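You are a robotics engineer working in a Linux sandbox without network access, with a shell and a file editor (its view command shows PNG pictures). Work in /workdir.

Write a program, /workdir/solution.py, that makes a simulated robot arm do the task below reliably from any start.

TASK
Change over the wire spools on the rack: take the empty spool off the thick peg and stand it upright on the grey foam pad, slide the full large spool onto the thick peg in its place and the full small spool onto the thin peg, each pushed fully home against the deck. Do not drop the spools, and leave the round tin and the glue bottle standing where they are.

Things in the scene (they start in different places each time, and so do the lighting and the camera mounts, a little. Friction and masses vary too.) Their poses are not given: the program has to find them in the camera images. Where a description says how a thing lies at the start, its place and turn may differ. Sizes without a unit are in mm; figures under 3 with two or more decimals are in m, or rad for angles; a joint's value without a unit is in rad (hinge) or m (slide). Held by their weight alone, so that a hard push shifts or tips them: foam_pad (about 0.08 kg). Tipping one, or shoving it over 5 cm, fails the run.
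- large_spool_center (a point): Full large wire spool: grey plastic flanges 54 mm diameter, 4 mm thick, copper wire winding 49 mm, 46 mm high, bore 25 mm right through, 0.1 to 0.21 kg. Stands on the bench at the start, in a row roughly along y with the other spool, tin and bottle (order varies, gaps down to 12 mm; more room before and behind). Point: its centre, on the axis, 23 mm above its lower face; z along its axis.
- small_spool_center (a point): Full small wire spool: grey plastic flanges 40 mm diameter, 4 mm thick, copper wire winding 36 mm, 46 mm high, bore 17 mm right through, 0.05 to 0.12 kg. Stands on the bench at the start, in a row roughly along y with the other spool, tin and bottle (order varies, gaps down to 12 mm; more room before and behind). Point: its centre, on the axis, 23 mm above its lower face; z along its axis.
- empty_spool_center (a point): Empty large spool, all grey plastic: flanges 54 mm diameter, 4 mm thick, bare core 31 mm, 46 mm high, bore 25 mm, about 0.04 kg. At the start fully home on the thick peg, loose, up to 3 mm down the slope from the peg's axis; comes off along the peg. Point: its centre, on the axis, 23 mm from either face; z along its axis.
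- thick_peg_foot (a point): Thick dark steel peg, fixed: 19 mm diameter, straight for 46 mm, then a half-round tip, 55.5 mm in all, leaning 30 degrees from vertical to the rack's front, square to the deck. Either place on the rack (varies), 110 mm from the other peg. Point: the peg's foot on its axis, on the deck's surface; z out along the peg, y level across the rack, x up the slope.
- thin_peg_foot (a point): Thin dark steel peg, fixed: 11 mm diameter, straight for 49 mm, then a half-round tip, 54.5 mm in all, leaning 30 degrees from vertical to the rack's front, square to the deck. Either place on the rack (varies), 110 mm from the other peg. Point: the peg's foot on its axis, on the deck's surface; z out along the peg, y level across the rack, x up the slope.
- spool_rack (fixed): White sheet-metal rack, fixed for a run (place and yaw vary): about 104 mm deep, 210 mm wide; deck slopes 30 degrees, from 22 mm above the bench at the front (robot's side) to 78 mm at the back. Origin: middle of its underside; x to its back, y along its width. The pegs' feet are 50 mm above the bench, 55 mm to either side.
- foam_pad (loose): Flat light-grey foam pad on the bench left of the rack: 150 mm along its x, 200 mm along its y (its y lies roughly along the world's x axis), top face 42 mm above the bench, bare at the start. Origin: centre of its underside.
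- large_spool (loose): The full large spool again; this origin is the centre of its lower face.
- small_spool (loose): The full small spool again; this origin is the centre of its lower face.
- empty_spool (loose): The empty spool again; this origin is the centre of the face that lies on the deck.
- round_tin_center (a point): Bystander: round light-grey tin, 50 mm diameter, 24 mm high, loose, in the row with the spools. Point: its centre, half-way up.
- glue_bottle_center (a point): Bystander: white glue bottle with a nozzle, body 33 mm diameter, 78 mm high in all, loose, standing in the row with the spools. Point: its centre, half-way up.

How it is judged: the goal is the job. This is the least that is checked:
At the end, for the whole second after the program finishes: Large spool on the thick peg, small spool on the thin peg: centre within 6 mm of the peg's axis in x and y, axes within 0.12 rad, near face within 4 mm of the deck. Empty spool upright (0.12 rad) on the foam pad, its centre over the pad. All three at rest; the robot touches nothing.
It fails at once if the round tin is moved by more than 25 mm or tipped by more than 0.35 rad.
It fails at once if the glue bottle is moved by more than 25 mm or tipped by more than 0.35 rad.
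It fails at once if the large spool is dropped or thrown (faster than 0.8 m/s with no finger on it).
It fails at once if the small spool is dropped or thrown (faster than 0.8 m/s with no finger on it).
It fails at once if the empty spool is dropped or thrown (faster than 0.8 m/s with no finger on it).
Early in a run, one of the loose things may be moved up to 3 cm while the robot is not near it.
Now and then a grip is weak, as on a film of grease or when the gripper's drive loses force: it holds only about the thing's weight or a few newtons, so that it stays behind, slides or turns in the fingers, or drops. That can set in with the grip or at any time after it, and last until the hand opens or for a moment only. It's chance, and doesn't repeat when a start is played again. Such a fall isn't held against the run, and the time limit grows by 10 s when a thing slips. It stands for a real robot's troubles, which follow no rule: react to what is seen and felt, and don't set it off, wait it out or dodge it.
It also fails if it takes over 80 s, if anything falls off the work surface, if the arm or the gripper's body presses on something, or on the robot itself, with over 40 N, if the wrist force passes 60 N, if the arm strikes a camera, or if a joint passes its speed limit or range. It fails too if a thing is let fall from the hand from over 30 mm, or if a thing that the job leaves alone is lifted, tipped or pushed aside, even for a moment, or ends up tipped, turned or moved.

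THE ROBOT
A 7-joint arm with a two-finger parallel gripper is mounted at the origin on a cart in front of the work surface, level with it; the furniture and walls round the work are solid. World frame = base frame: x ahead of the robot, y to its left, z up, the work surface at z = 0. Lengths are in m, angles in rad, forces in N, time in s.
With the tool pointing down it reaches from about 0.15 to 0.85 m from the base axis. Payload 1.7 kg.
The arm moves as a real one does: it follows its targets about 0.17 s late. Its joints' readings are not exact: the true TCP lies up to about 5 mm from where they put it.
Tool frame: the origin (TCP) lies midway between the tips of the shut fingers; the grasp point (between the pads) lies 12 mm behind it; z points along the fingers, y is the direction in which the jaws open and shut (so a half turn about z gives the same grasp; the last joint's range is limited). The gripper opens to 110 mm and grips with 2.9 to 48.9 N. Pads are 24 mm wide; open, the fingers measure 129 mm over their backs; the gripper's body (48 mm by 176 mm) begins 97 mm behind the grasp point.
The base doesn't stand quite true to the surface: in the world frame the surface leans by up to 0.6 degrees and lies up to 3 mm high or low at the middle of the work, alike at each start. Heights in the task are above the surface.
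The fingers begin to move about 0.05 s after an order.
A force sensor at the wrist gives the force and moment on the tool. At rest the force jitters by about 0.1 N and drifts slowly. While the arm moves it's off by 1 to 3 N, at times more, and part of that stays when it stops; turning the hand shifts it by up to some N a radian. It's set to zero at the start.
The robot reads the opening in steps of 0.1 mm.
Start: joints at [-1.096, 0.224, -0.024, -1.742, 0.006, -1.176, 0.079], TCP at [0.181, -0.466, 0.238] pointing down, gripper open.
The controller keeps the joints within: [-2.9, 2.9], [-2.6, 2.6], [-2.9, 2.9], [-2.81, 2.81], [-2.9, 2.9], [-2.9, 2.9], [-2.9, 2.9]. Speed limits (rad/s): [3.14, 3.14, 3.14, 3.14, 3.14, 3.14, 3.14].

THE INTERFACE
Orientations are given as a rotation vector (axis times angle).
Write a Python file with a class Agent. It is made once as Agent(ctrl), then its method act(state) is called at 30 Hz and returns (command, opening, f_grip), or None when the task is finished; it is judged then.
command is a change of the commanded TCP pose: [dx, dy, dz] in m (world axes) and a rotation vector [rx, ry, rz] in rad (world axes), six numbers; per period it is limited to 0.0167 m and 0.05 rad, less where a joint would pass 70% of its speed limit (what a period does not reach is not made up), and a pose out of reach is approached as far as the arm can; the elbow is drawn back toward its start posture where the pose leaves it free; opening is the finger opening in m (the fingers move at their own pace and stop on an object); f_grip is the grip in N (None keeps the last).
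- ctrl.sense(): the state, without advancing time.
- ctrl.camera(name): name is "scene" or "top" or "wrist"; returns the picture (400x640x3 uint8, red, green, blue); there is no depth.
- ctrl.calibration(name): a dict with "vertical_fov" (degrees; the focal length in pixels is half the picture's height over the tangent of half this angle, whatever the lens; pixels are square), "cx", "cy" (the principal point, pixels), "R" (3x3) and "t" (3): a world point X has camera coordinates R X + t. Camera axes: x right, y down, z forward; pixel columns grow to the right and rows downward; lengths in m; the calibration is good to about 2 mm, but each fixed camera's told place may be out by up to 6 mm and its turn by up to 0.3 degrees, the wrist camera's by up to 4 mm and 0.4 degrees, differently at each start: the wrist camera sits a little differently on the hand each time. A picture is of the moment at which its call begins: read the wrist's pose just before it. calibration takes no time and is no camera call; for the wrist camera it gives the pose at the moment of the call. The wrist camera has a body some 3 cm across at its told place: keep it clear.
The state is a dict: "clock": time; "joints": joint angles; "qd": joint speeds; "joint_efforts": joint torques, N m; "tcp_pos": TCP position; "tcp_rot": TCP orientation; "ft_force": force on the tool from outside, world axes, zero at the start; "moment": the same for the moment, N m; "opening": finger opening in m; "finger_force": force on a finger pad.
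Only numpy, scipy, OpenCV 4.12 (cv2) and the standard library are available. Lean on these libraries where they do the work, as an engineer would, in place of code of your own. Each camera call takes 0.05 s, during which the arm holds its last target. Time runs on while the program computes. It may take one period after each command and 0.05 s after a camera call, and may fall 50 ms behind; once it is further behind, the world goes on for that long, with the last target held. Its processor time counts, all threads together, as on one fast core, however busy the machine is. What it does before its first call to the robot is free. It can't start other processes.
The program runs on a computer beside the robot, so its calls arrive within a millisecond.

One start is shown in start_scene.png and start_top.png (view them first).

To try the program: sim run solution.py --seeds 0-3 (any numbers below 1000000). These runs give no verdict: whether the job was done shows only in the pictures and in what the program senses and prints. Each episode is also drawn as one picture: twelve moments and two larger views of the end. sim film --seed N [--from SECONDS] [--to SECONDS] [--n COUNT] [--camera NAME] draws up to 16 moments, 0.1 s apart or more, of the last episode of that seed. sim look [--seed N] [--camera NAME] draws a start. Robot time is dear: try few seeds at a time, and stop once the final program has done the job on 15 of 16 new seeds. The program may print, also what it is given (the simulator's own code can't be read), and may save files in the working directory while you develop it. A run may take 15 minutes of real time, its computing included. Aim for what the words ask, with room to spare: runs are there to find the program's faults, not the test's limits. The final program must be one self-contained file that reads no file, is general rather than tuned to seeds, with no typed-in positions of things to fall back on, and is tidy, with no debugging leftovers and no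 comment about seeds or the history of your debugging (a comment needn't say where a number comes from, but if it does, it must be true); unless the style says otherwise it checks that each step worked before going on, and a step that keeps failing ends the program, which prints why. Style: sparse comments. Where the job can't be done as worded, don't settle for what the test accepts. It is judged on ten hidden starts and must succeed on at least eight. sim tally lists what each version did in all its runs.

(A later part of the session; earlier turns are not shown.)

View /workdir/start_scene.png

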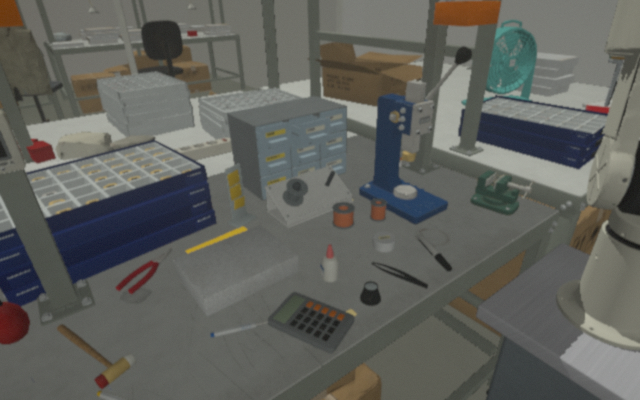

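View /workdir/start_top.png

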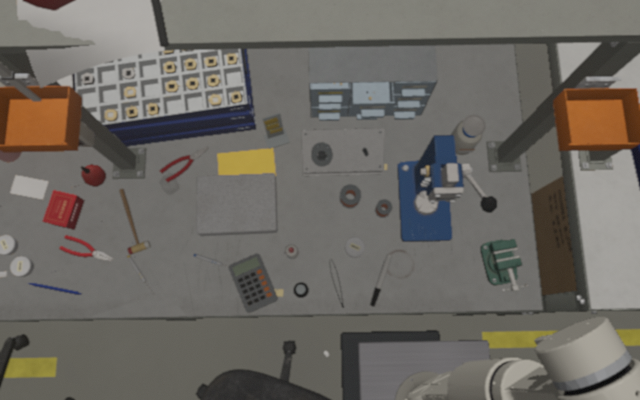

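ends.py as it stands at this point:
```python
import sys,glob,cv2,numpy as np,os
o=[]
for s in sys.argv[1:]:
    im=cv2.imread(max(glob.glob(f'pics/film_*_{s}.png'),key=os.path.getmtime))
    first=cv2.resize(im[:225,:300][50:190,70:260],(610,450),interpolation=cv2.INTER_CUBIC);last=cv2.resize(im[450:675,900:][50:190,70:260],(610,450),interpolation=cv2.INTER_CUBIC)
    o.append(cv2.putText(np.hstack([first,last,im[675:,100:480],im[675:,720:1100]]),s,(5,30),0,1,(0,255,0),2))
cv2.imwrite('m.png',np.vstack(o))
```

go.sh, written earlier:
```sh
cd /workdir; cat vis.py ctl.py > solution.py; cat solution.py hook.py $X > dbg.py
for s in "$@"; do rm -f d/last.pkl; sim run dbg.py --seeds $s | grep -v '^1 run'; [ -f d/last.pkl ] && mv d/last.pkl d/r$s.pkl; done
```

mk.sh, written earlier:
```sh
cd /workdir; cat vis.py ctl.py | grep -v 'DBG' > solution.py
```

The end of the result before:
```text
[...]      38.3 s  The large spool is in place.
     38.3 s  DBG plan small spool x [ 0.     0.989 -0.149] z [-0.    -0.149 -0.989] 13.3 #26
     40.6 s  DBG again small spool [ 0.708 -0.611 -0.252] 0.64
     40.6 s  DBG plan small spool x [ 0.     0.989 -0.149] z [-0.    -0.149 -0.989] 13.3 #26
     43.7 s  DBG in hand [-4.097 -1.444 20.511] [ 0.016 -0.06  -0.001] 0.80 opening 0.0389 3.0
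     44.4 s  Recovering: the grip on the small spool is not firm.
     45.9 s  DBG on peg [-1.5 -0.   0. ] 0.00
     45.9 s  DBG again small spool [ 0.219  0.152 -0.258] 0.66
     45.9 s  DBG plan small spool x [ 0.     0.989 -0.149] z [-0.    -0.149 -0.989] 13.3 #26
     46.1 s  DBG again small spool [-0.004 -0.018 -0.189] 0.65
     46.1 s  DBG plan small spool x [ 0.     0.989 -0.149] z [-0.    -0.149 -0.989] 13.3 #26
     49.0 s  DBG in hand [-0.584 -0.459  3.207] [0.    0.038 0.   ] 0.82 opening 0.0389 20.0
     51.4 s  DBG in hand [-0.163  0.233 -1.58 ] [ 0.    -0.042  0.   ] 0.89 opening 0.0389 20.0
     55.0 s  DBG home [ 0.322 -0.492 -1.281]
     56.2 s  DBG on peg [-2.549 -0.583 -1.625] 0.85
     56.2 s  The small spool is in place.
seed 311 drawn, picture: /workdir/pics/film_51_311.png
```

```bash
cd /workdir && cat > inj_tip.py <<'E'
_B = Agent
class Agent(_B):
    done = set(); loosen = False
    def act(s, st):
        r = super().act(st)
        if s.loosen and r: r = (r[0], 2*s.held.flange+0.002, 45.0)
        return r
    def slide(s, d, dist, *a, **k):
        if s.held and s.held not in s.done:
            s.done.add(s.held); s.loosen = True
            yield from s.wait(0.15)
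            r = yield from super().slide(d, {LARGE:0.0152,SMALL:0.0148,EMPTY:0.0155}[s.held], *a, **k)
            s.loosen = False; s.force = 45.0
            yield from s.wait(0.3)
            return r
        return (yield from super().slide(d, dist, *a, **k))
E
X=inj_tip.py bash go.sh 311 | grep -v "DBG plan"; python3 - <<'E'
import pickle,numpy as np
log=pickle.load(open('/workdir/d/r311.pkl','rb'))[1]
E
```

```text
seed 311: ran (74.1 s, 3.18 s of it while the program computed)
  peaks (forces smoothed over 0.04 s; joint_speed as a share of its limit): {'wrist_N': 14.27, 'joint_speed': 0.42}
  printed:
      7.1 s  DBG foam [ 0.469  0.404 -0.002] 0.66
      7.1 s  DBG press [ 0.496 -0.024  0.   ] -0.000 0.66
     11.8 s  DBG rack [0.614 0.2   0.047] 0.218 -1 0.77
     15.3 s  Recovering: the empty spool slipped out of the fingers.
     16.9 s  DBG on peg [-1.456 -0.49  -1.142] 0.83
     20.1 s  DBG in hand [-0.929 -0.46  12.776] [ 0.01 -0.01 -0.  ] 0.82 opening 0.0525 1.1
     20.8 s  Recovering: the grip on the empty spool is not firm.
     22.3 s  DBG on peg [-1.416 -0.67  -1.139] 0.80
     25.3 s  DBG in hand [-1.09  -0.147  1.125] [ 0.    -0.013  0.   ] 0.84 opening 0.0524 20.0
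     29.0 s  DBG in hand [-0.088  0.077  1.06 ] [0.    0.021 0.   ] 0.87 opening 0.0524 20.0
     30.5 s  DBG down [ 0.633  0.809 -2.046]
     31.7 s  DBG again empty spool [ 0.811  1.036 -0.31 ] 0.68
     31.7 s  The empty spool is in place.
     35.8 s  DBG large spool [0.512 0.069 0.   ] False [0.71, 0.31, 0.27, 0.24]
     35.8 s  DBG small spool [ 0.421  0.18  -0.   ] False [0.73, 0.34, 0.28, 0.18]
     35.8 s  DBG bottle [0.407 0.277 0.002] False [0.51, 0.45, 0.27, 0.21]
     35.8 s  DBG tin [ 0.357  0.138 -0.001] False [0.53, 0.43, 0.41, 0.41]
     35.8 s  DBG empty spool [0.47  0.421 0.044] False [0.67]
     39.1 s  DBG again large spool [-0.061  0.58  -0.17 ] 0.68
     42.0 s  Recovering: the large spool slipped out of the fingers.
     43.6 s  DBG on peg [ 0.275 -1.814 -1.119] 0.10
     43.6 s  DBG again large spool [-0.1   -0.001 -0.181] 0.69
     44.3 s  DBG again large spool [ 0.027  0.046 -0.137] 0.68
     47.1 s  DBG in hand [ 0.036 -0.189  1.415] [0.    0.015 0.   ] 0.75 opening 0.0536 20.0
     49.4 s  DBG in hand [-0.216 -0.022  0.353] [ 0.    -0.018  0.   ] 0.93 opening 0.0536 20.0
     53.8 s  DBG home [-0.239  0.754 -1.422]
     55.0 s  DBG on peg [-1.269  0.629 -1.27 ] 0.84
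     55.0 s  The large spool is in place.
     57.2 s  DBG again small spool [ 0.674 -0.697 -0.207] 0.65
     60.5 s  Recovering: the small spool slipped out of the fingers.
     62.1 s  DBG on peg [-2.299  0.716 -1.033] 0.06
     62.1 s  DBG again small spool [ 2.206  0.787 -0.186] 0.72
     62.8 s  DBG again small spool [-0.028  0.011 -0.205] 0.66
     65.5 s  DBG in hand [-0.622 -0.41   3.359] [0.    0.039 0.   ] 0.78 opening 0.0398 20.0
     68.0 s  DBG in hand [ 0.015  0.148 -1.831] [ 0.   -0.04  0.  ] 0.89 opening 0.0398 20.0
     71.5 s  DBG home [-0.005 -0.385 -1.268]
     72.8 s  DBG on peg [-2.485 -0.67  -1.96 ] 0.83
     72.8 s  The small spool is in place.
seed 311 drawn, picture: /workdir/pics/film_52_311.png
```

```bash
cd /workdir && sed -i 's/^TRIES = 3/TRIES = 4/' ctl.py && bash mk.sh && awk 'length>120' solution.py; grep -c DBG solution.py; md5sum solution.py; sim run solution.py --seeds 400-403 | grep -v drawn && python3 ends.py 400 401 402 403
```

View /workdir/m.png

```text
0
e7f44a34abb9548ad7317d8a4c4388b2  solution.py
seed 400: ran (57.73 s, 3.67 s of it while the program computed)
  peaks (forces smoothed over 0.04 s; joint_speed as a share of its limit): {'wrist_N': 12.43, 'joint_speed': 0.43}
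  printed:
     21.2 s  The empty spool is in place.
     32.2 s  Recovering: the large spool slipped out of the fingers.
     44.8 s  The large spool is in place.
     56.4 s  The small spool is in place.
seed 401: ran (52.81 s, 2.58 s of it while the program computed)
  peaks (forces smoothed over 0.04 s; joint_speed as a share of its limit): {'wrist_N': 13.77, 'joint_speed': 0.5}
  printed:
     20.9 s  The empty spool is in place.
     38.2 s  The large spool is in place.
     51.5 s  The small spool is in place.
seed 402: ran (52.51 s, 2.91 s of it while the program computed)
  peaks (forces smoothed over 0.04 s; joint_speed as a share of its limit): {'wrist_N': 13.49, 'joint_speed': 0.41}
  printed:
     21.4 s  The empty spool is in place.
     39.2 s  The large spool is in place.
     51.2 s  The small spool is in place.
seed 403: ran (57.0 s, 2.93 s of it while the program computed)
  peaks (forces smoothed over 0.04 s; joint_speed as a share of its limit): {'wrist_N': 12.68, 'joint_speed': 0.41}
  printed:
     21.3 s  The empty spool is in place.
     31.6 s  Recovering: the small spool slipped out of the fingers.
     43.3 s  The small spool is in place.
     55.6 s  The large spool is in place.
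4 run
```

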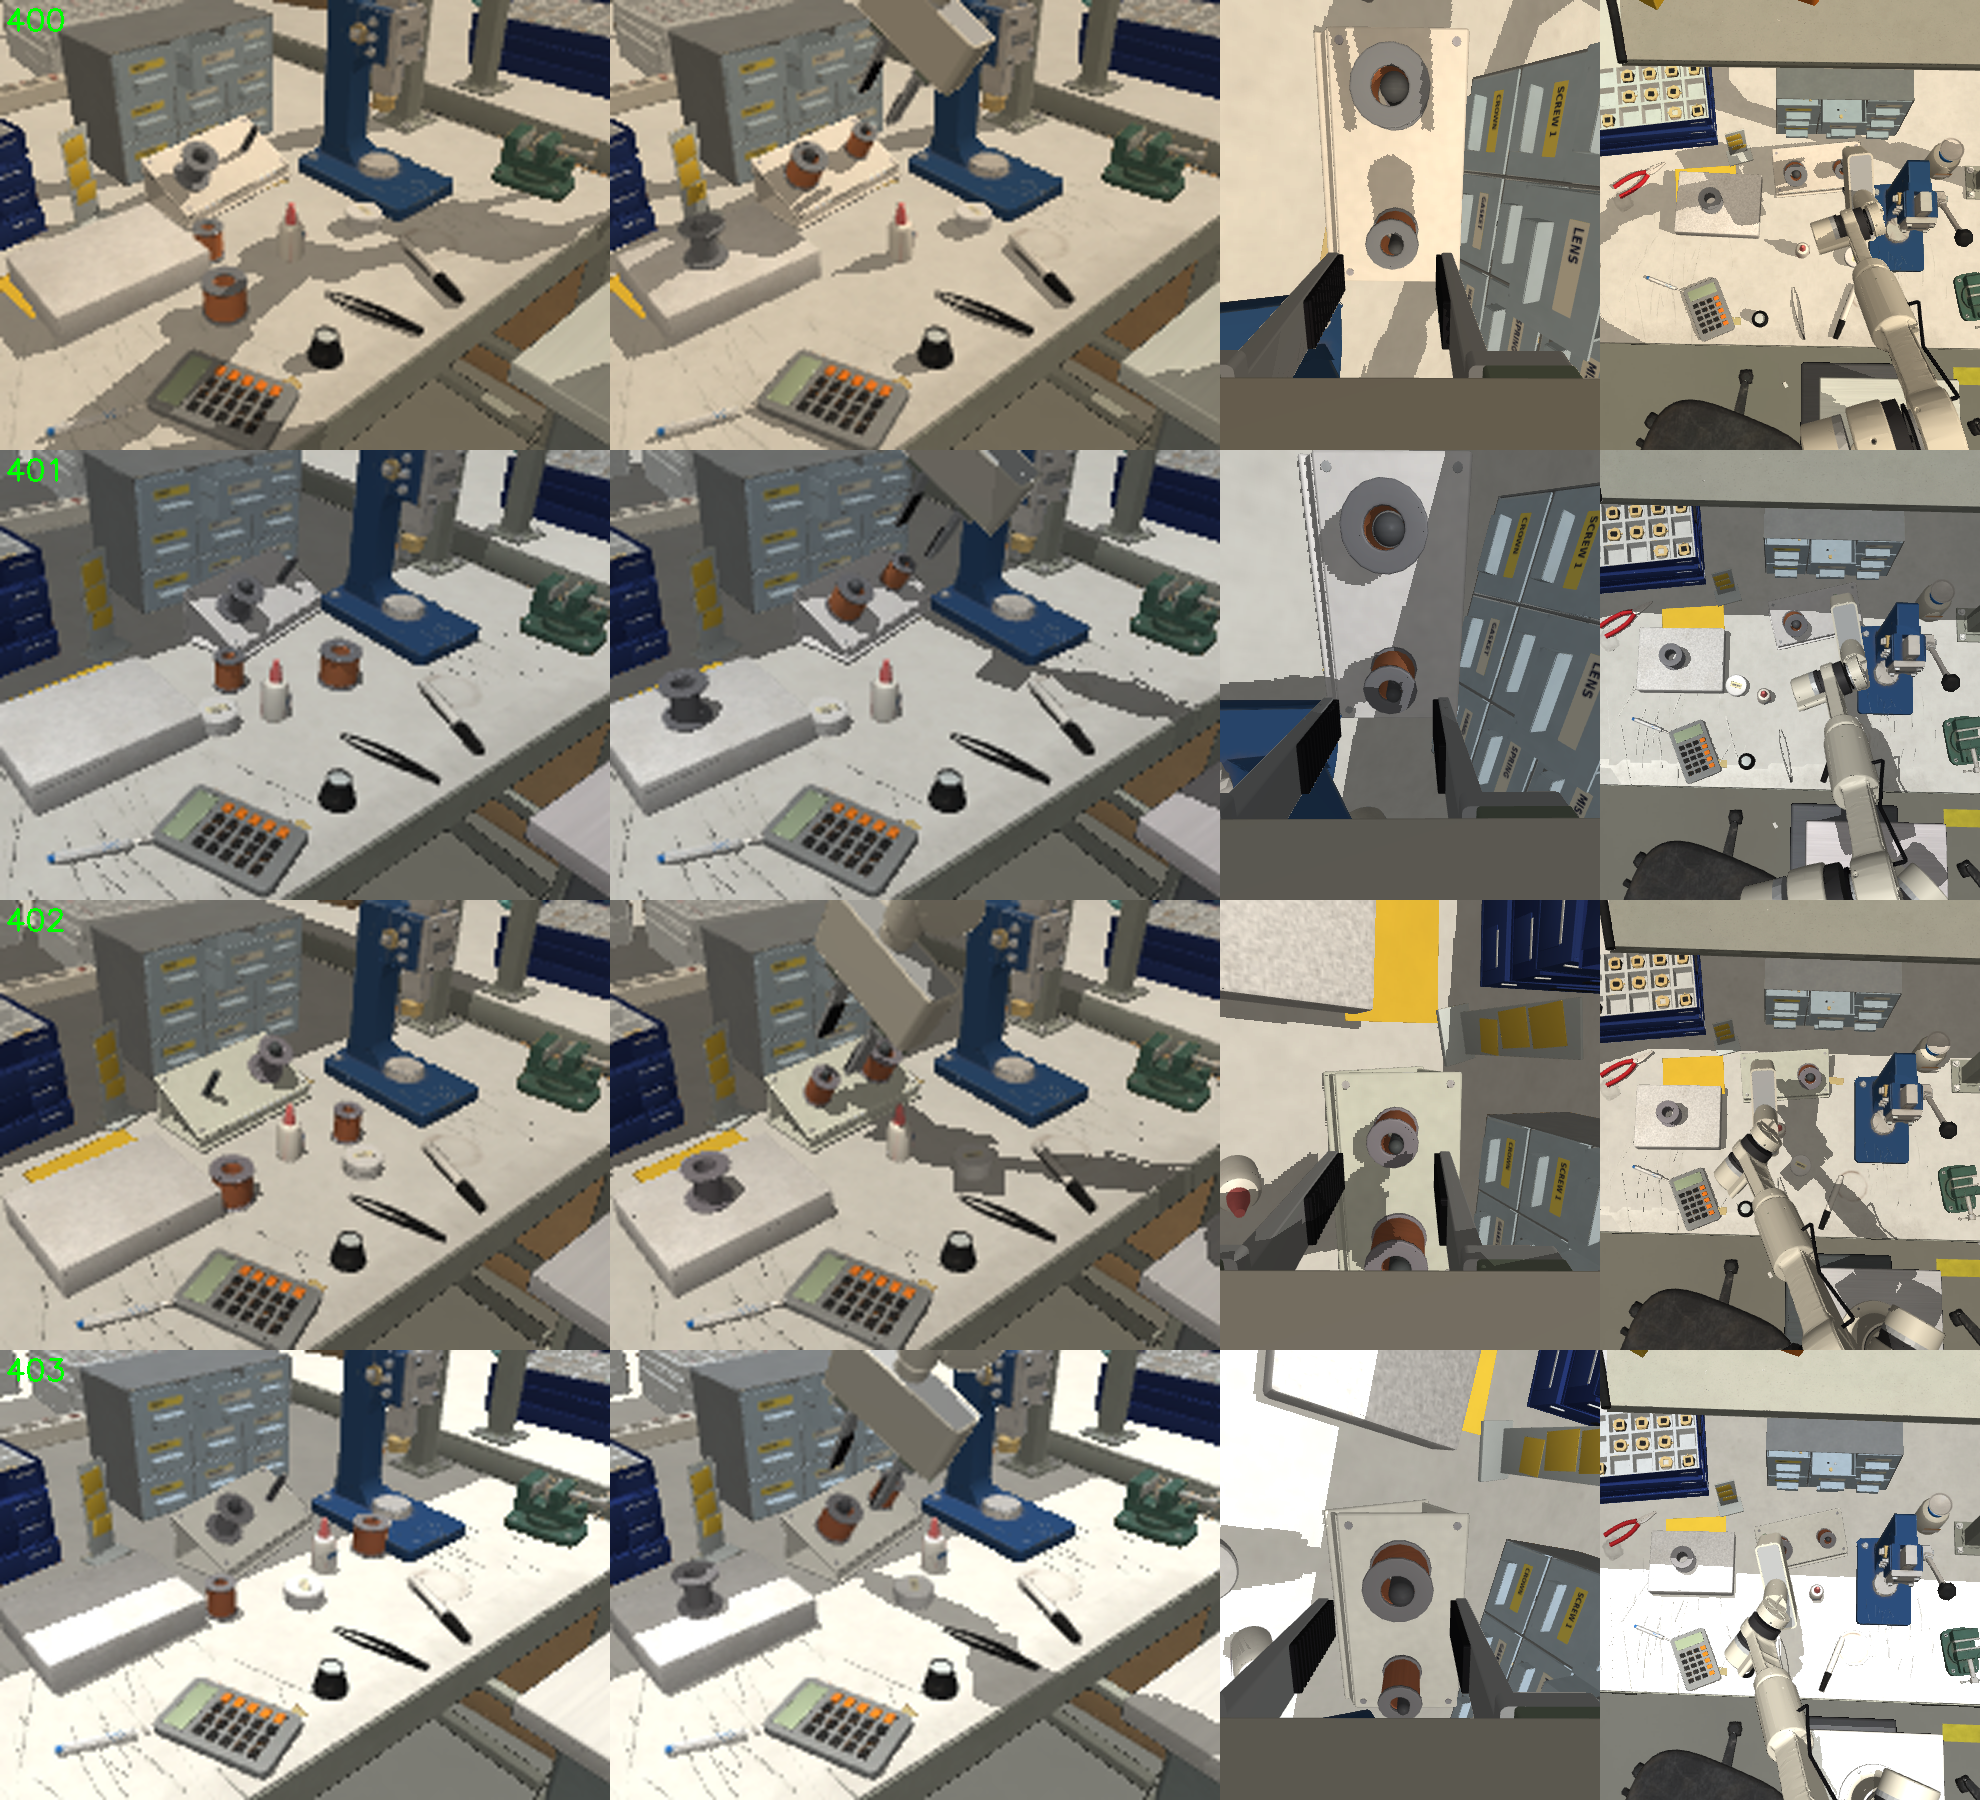

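```bash
cd /workdir && sim run solution.py --seeds 404-407 | grep -v drawn && python3 ends.py 404 405 406 407
```

View /workdir/m.png

```text
seed 404: ran (48.84 s, 3.09 s of it while the program computed)
  peaks (forces smoothed over 0.04 s; joint_speed as a share of its limit): {'wrist_N': 13.6, 'joint_speed': 0.62}
  printed:
     21.4 s  The empty spool is in place.
     37.7 s  The small spool is in place.
     40.5 s  Recovering: there is no room to grip the large spool.
     42.7 s  Recovering: there is no room to grip the large spool.
     44.3 s  Recovering: there is no room to grip the large spool.
     45.8 s  Recovering: there is no room to grip the large spool.
     47.5 s  Giving up: the large spool could not be moved in 4 tries.
seed 405: ran (53.37 s, 3.1 s of it while the program computed)
  peaks (forces smoothed over 0.04 s; joint_speed as a share of its limit): {'wrist_N': 15.33, 'joint_speed': 0.43}
  printed:
     21.0 s  The empty spool is in place.
     38.7 s  The large spool is in place.
     52.0 s  The small spool is in place.
seed 406: ran (52.39 s, 3.02 s of it while the program computed)
  peaks (forces smoothed over 0.04 s; joint_speed as a share of its limit): {'wrist_N': 16.02, 'joint_speed': 0.4}
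  printed:
     21.2 s  The empty spool is in place.
     38.7 s  The large spool is in place.
     51.0 s  The small spool is in place.
seed 407: ran (52.67 s, 2.97 s of it while the program computed)
  peaks (forces smoothed over 0.04 s; joint_speed as a share of its limit): {'wrist_N': 14.48, 'joint_speed': 0.42}
  printed:
     22.1 s  The empty spool is in place.
     39.5 s  The large spool is in place.
     51.3 s  The small spool is in place.
4 run
```

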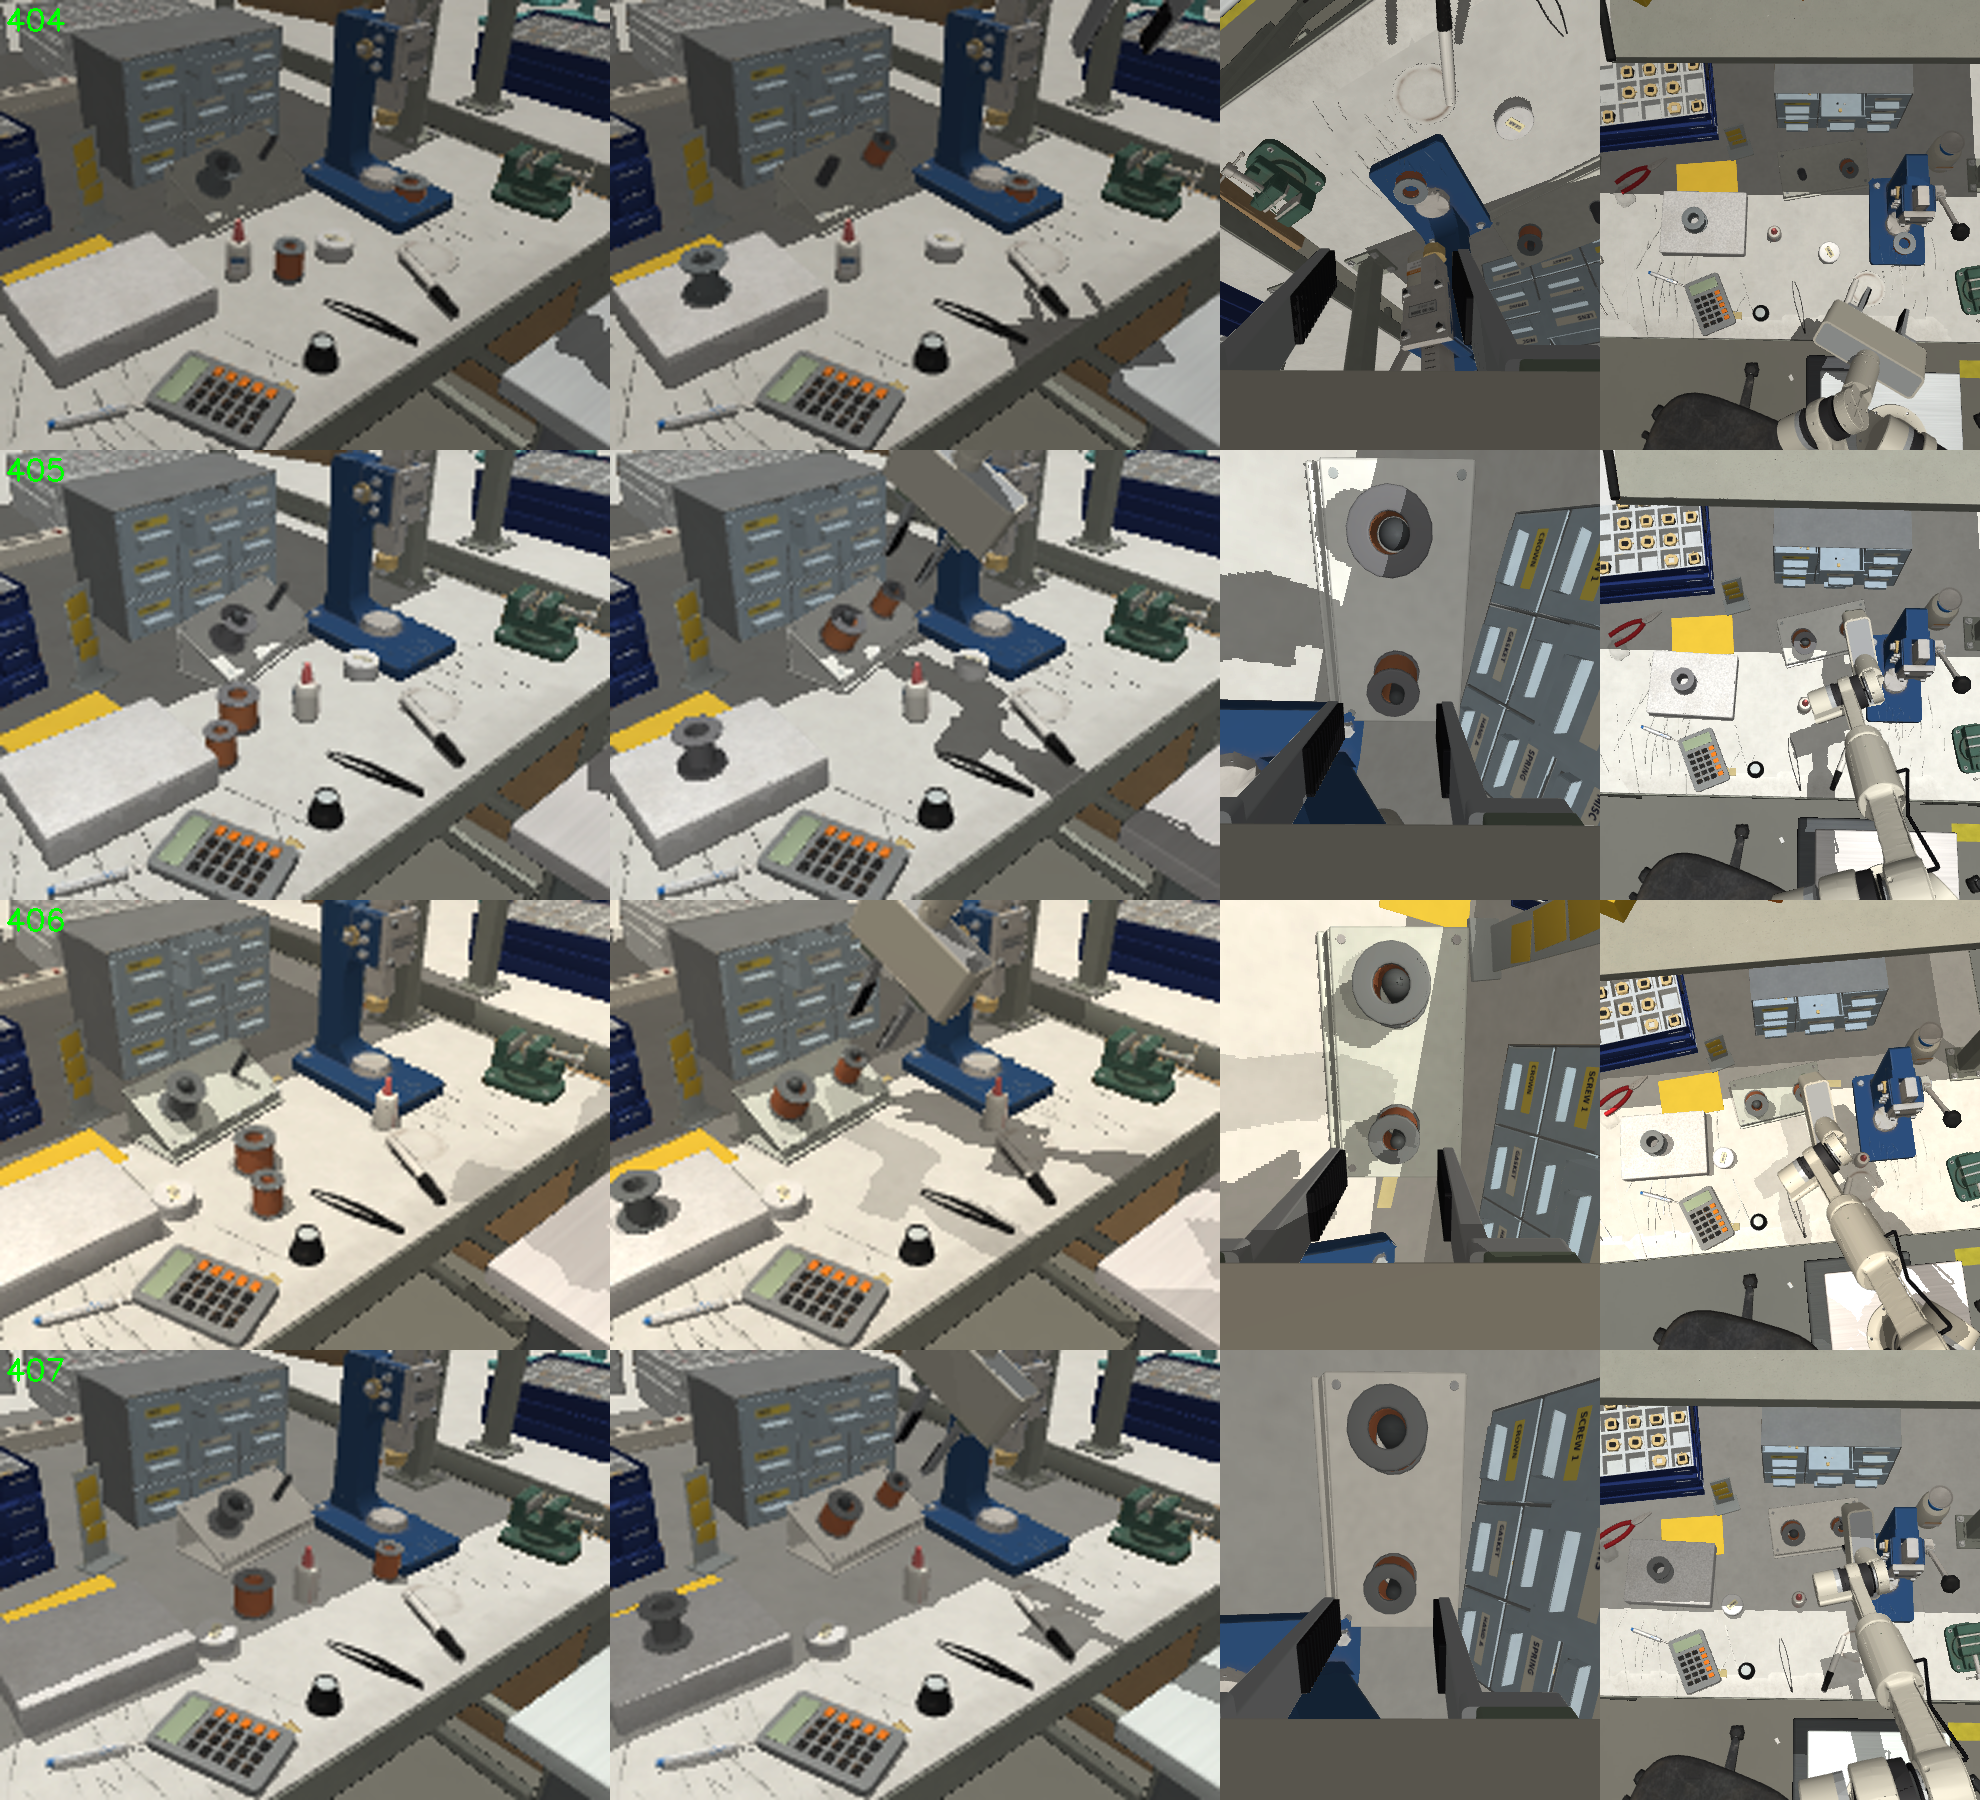

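```bash
cd /workdir && cat mock.py | head -80; ls d pics | head -80; grep -n "press" ctl.py | head -40
```

```bash
cd /workdir && sim film --seed 404 --from 39.5 --to 41 --n 4 --camera wrist | tee f.txt; python3 -c "
import cv2,re;p=re.search(r'/workdir\S*png',open('f.txt').read())[0];cv2.imwrite('f.png',cv2.resize(cv2.imread(p),None,fx=1.5,fy=1.5,interpolation=cv2.INTER_CUBIC))"
```

View /workdir/f.png

```text
from solution import *
import solution,sys
np.set_printoptions(precision=2,suppress=True,linewidth=170)
q0=np.array([-1.096,0.224,-0.024,-1.742,0.006,-1.176,0.079]);sg=(1,1,1,-1,1,-1,1);lim=np.array([2.9,2.6,2.9,2.81,2.9,2.9,2.9])
off=[(0,0,.2548),(0,.0707,0),(0,0,.4864),(0,-.0692,0),(0,0,.425),(0,-.0438,0),(0,0,.3274)]
def fk(q):
    R=np.eye(3);p=np.zeros(3);A=[];O=[]
    for i in range(7):
        ax=(Y if i%2 else Z)*sg[i];A.append(R@ax);O.append(p.copy());R=R@cv2.Rodrigues(ax*q[i])[0];p=p+R@off[i]
    A=np.array(A);O=np.array(O)
    return Pose(p,R@rot(np.pi*Z)),np.vstack([np.cross(A,p-O).T,A.T]),O
class C:
    def __init__(s,q): s.q=q.copy();s.t=0
    def sense(s):
        P=fk(s.q)[0];return dict(clock=s.t,tcp_pos=P.p,tcp_rot=rotvec(P.R),qd=np.zeros(7),opening=.054,finger_force=20,ft_force=np.zeros(3))
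    def step(s,c):
        P=fk(s.q)[0];G=Pose(P.p+c[:3],rot(c[3:])@P.R);q=s.q.copy()
        for it in range(2):
            P,J,O=fk(q);e=np.r_[G.p-P.p,rotvec(G.R@P.R.T)];Ji=J.T@np.linalg.inv(J@J.T+1e-4*np.eye(6))
            q=np.clip(q+Ji@e+(np.eye(7)-Ji@J)@(q0-q)*.03,-lim,lim)
        d=q-s.q;s.q+=d/max(1,np.abs(d).max()/.073);s.t+=DT
class A(Agent):
    def report(s,t): pass
def drive(a,g,sp,rec):
    for c in g:
        a.ctrl.step(c[0]);a.state=a.ctrl.sense();P,J,O=fk(a.ctrl.q)
        cen,r=hand_spheres(.068);pts=np.vstack([P(cen),O[5]+np.outer(np.linspace(0,1,8),O[4]-O[5]),O[5]+(O[5]-O[6])]);r=np.r_[r,[.045]*9]
        ob=a.obstacles(sp)
        rec['press']=min(rec['press'],min((gaps(pts,o)-r).min() for o in ob[4:9]))
        rec['cab']=min(rec['cab'],(gaps(pts,block(Pose(),(.72,.9),(-.02,.28),(0,.2)))-r).min())
        rec['lim']=min(rec['lim'],(lim-np.abs(a.ctrl.q)).min());rec['j']=int((lim-np.abs(a.ctrl.q)).argmin()) if rec['lim']==(lim-np.abs(a.ctrl.q)).min() else rec['j']
        rec['j7']=min(rec.get('j7',0),a.ctrl.q[6]);rec['err']=max(rec['err'],P.apart(a.target)[0]);rec['base']=min(rec['base'],np.hypot(*O[5][:2]))
def new():return dict(press=1,cab=1,lim=9,j=0,err=0,base=9)
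a=A(C(q0));a.press=Pose((.495,-.0245,0));a.foam=Pose((.5,.45,0));a.thick=Pose((.6,.2,.05),deck_turn(.1));a.thin=a.thick@Pose(-.11*Y)
r=new();drive(a,a.move(WAY_IN,*[Pose(p,FLIP) for p in LOOKOUTS[:2]],speed=.4,blend=.18),LARGE,r);print(r,a.ctrl.q);q1=a.ctrl.q.copy()
def case(pose,sp,thick,side):
    a.ctrl=C(q1);a.state=a.ctrl.sense();a.target=a.tool;a.loose={sp:pose};a.held=None;a.on_peg=set();a.thick=thick;a.thin=thick@Pose(side*.11*Y);r=new()
    try:
        hand,a.hold,_,_=a.plan(sp);r['lean']=np.arccos(-hand.R[2,2]);r['yaw']=np.arctan2(hand.R[1,1],hand.R[0,1]);r['ob']=a.clearances(sp,[hand]).argmin();r['room']=a.clearances(sp,[hand]).min()
        drive(a,a.travel(hand.along(-HOVER)),sp,r);drive(a,a.move(hand),sp,r);a.held=sp
        drive(a,a.carry(a.peg(sp).along(.07)),sp,r);r['pegroom']=a.clearances(sp,[a.peg(sp)@a.hold.inv()]).min();drive(a,a.move(a.peg(sp)@a.hold.inv()),sp,r);a.held=None
        drive(a,a.move(a.target.along(-HOVER)),sp,r);drive(a,a.travel(Pose((.42,.07,.1),FLIP)),sp,r)
    except Trouble as t: r['T']=str(t)
    return {k:(round(float(v),3) if not isinstance(v,str) else v) for k,v in r.items()}
if sys.argv[1]=='lie':
  for xy in ((.36,.15),(.45,.12),(.48,.25)):
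    for h in np.arange(0,3.1,.52): print(xy,round(h,1),case(lying_pose(np.r_[xy,.027],h),LARGE,Pose((.6,.2,.05),deck_turn(.1)),-1))
else:
  for xy in ((.42,-.02),(.447,-.029),(.455,-.01),(.425,-.04),(.425,.01),(.45,.02),(.48,.03),(.55,.04),(.3,-.04),(.35,.3)):
    for rk in ((.63,.08,.1),(.46,.08,.2)): 
      if xy[0]<rk[0]-.07 or xy[1]<0: print(xy,rk,case(Pose(np.r_[xy,0]),SMALL,Pose((*rk[:2],.05),deck_turn(rk[2])),1))
d:
p0_1799216447254.pkl
p0_1799216447450.pkl
p1_1799216546478.pkl
p1_1799216546679.pkl
r1.pkl
r13.pkl
r20.pkl
r21.pkl
r221.pkl
r227.pkl
r23.pkl
r238.pkl
r24.pkl
r25.pkl
r255.pkl
r263.pkl
r311.pkl
r5.pkl
r7.pkl
r9.pkl
s13.pkl
s17.pkl
s20.pkl
s21.pkl
s23.pkl
s25.pkl
s5.pkl
s7.pkl
s8.pkl
s9.pkl

pics:
film_10_17.png
film_11_20.png
film_12_21.png
film_13_23.png
film_14_25.png
film_15_1.png
film_16_5.png
film_17_9.png
film_18_7.png
film_19_20.png
film_20_5.png
film_21_21.png
film_22_13.png
film_23_24.png
film_24_20.png
film_25_20.png
film_26_23.png
film_27_25.png
film_31_100.png
film_31_101.png
film_31_102.png
film_31_103.png
film_32_221.png
film_33_227.png
film_34_238.png
film_35_263.png
film_36_238.png
film_37_255.png
film_38_255.png
film_42_300.png
film_42_301.png
film_42_302.png
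film_42_303.png
film_46_304.png
film_46_305.png
film_46_306.png
film_46_307.png
film_4_0.png
film_4_1.png
film_50_308.png
film_50_309.png
film_50_310.png
film_50_311.png
film_51_311.png
film_52_311.png
film_56_400.png
film_56_401.png
18:LEANS = np.arange(6) * 0.15  # of the hand, away from the press
178:        self.thick = self.thin = self.foam = self.press = None
204:        """Whether a loose spool stands within the press's base."""
205:        offset = self.press.inv()(self.loose[spool].p)
211:        """Pictures from the lookouts, right to left; a peek adds one of what the open fingers hide by the press."""
234:        self.press = find_press(views[0], *PRESS_AREA)
235:        if self.press is None:
236:            raise Trouble("the press, which the hand must keep clear of, was not found")
237:        self.report(f"DBG press {self.press.p} {self.press.yaw:.3f} {share:.2f}")
323:        """Everything but the spool itself, with some margin round the tall parts of the press."""
328:                 (self.press.along(PRESS_BASE[2] / 2 - 0.004), PRESS_BASE / 2),
329:                 block(self.press, (0.02, 0.105), (-0.03, 0.036), (0, 0.27)),        # column
330:                 block(self.press, (-0.042, 0.06), (-0.03, 0.037), (0.14, 0.275)),   # head
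331:                 block(self.press, (-0.025, 0.04), (0, 0.051), (0.19, 0.27)),        # its side screws
332:                 block(self.press, (-0.12, 0.02), (-0.075, -0.021), (0.25, 0.39)),   # lever
333:                 cylinder(self.press.shifted((-0.007, 0.002, 0.08)), 0.022, 0.23),   # ram
334:                 cylinder(self.press.shifted(-0.005 * X), 0.030, 0.038)]             # anvil
382:        """Goes up, across in a bow away from the press, and down."""
385:        if halfway.p[1] < self.press.p[1] + 0.14:
386:            halfway.p[:2] = min(start.p, end.p, key=lambda p: p[1])[0], self.press.p[1] + 0.14
480:        """Slides the held spool down its peg until it presses on the deck."""
```

```text
picture: /workdir/pics/part_3_404.png
```

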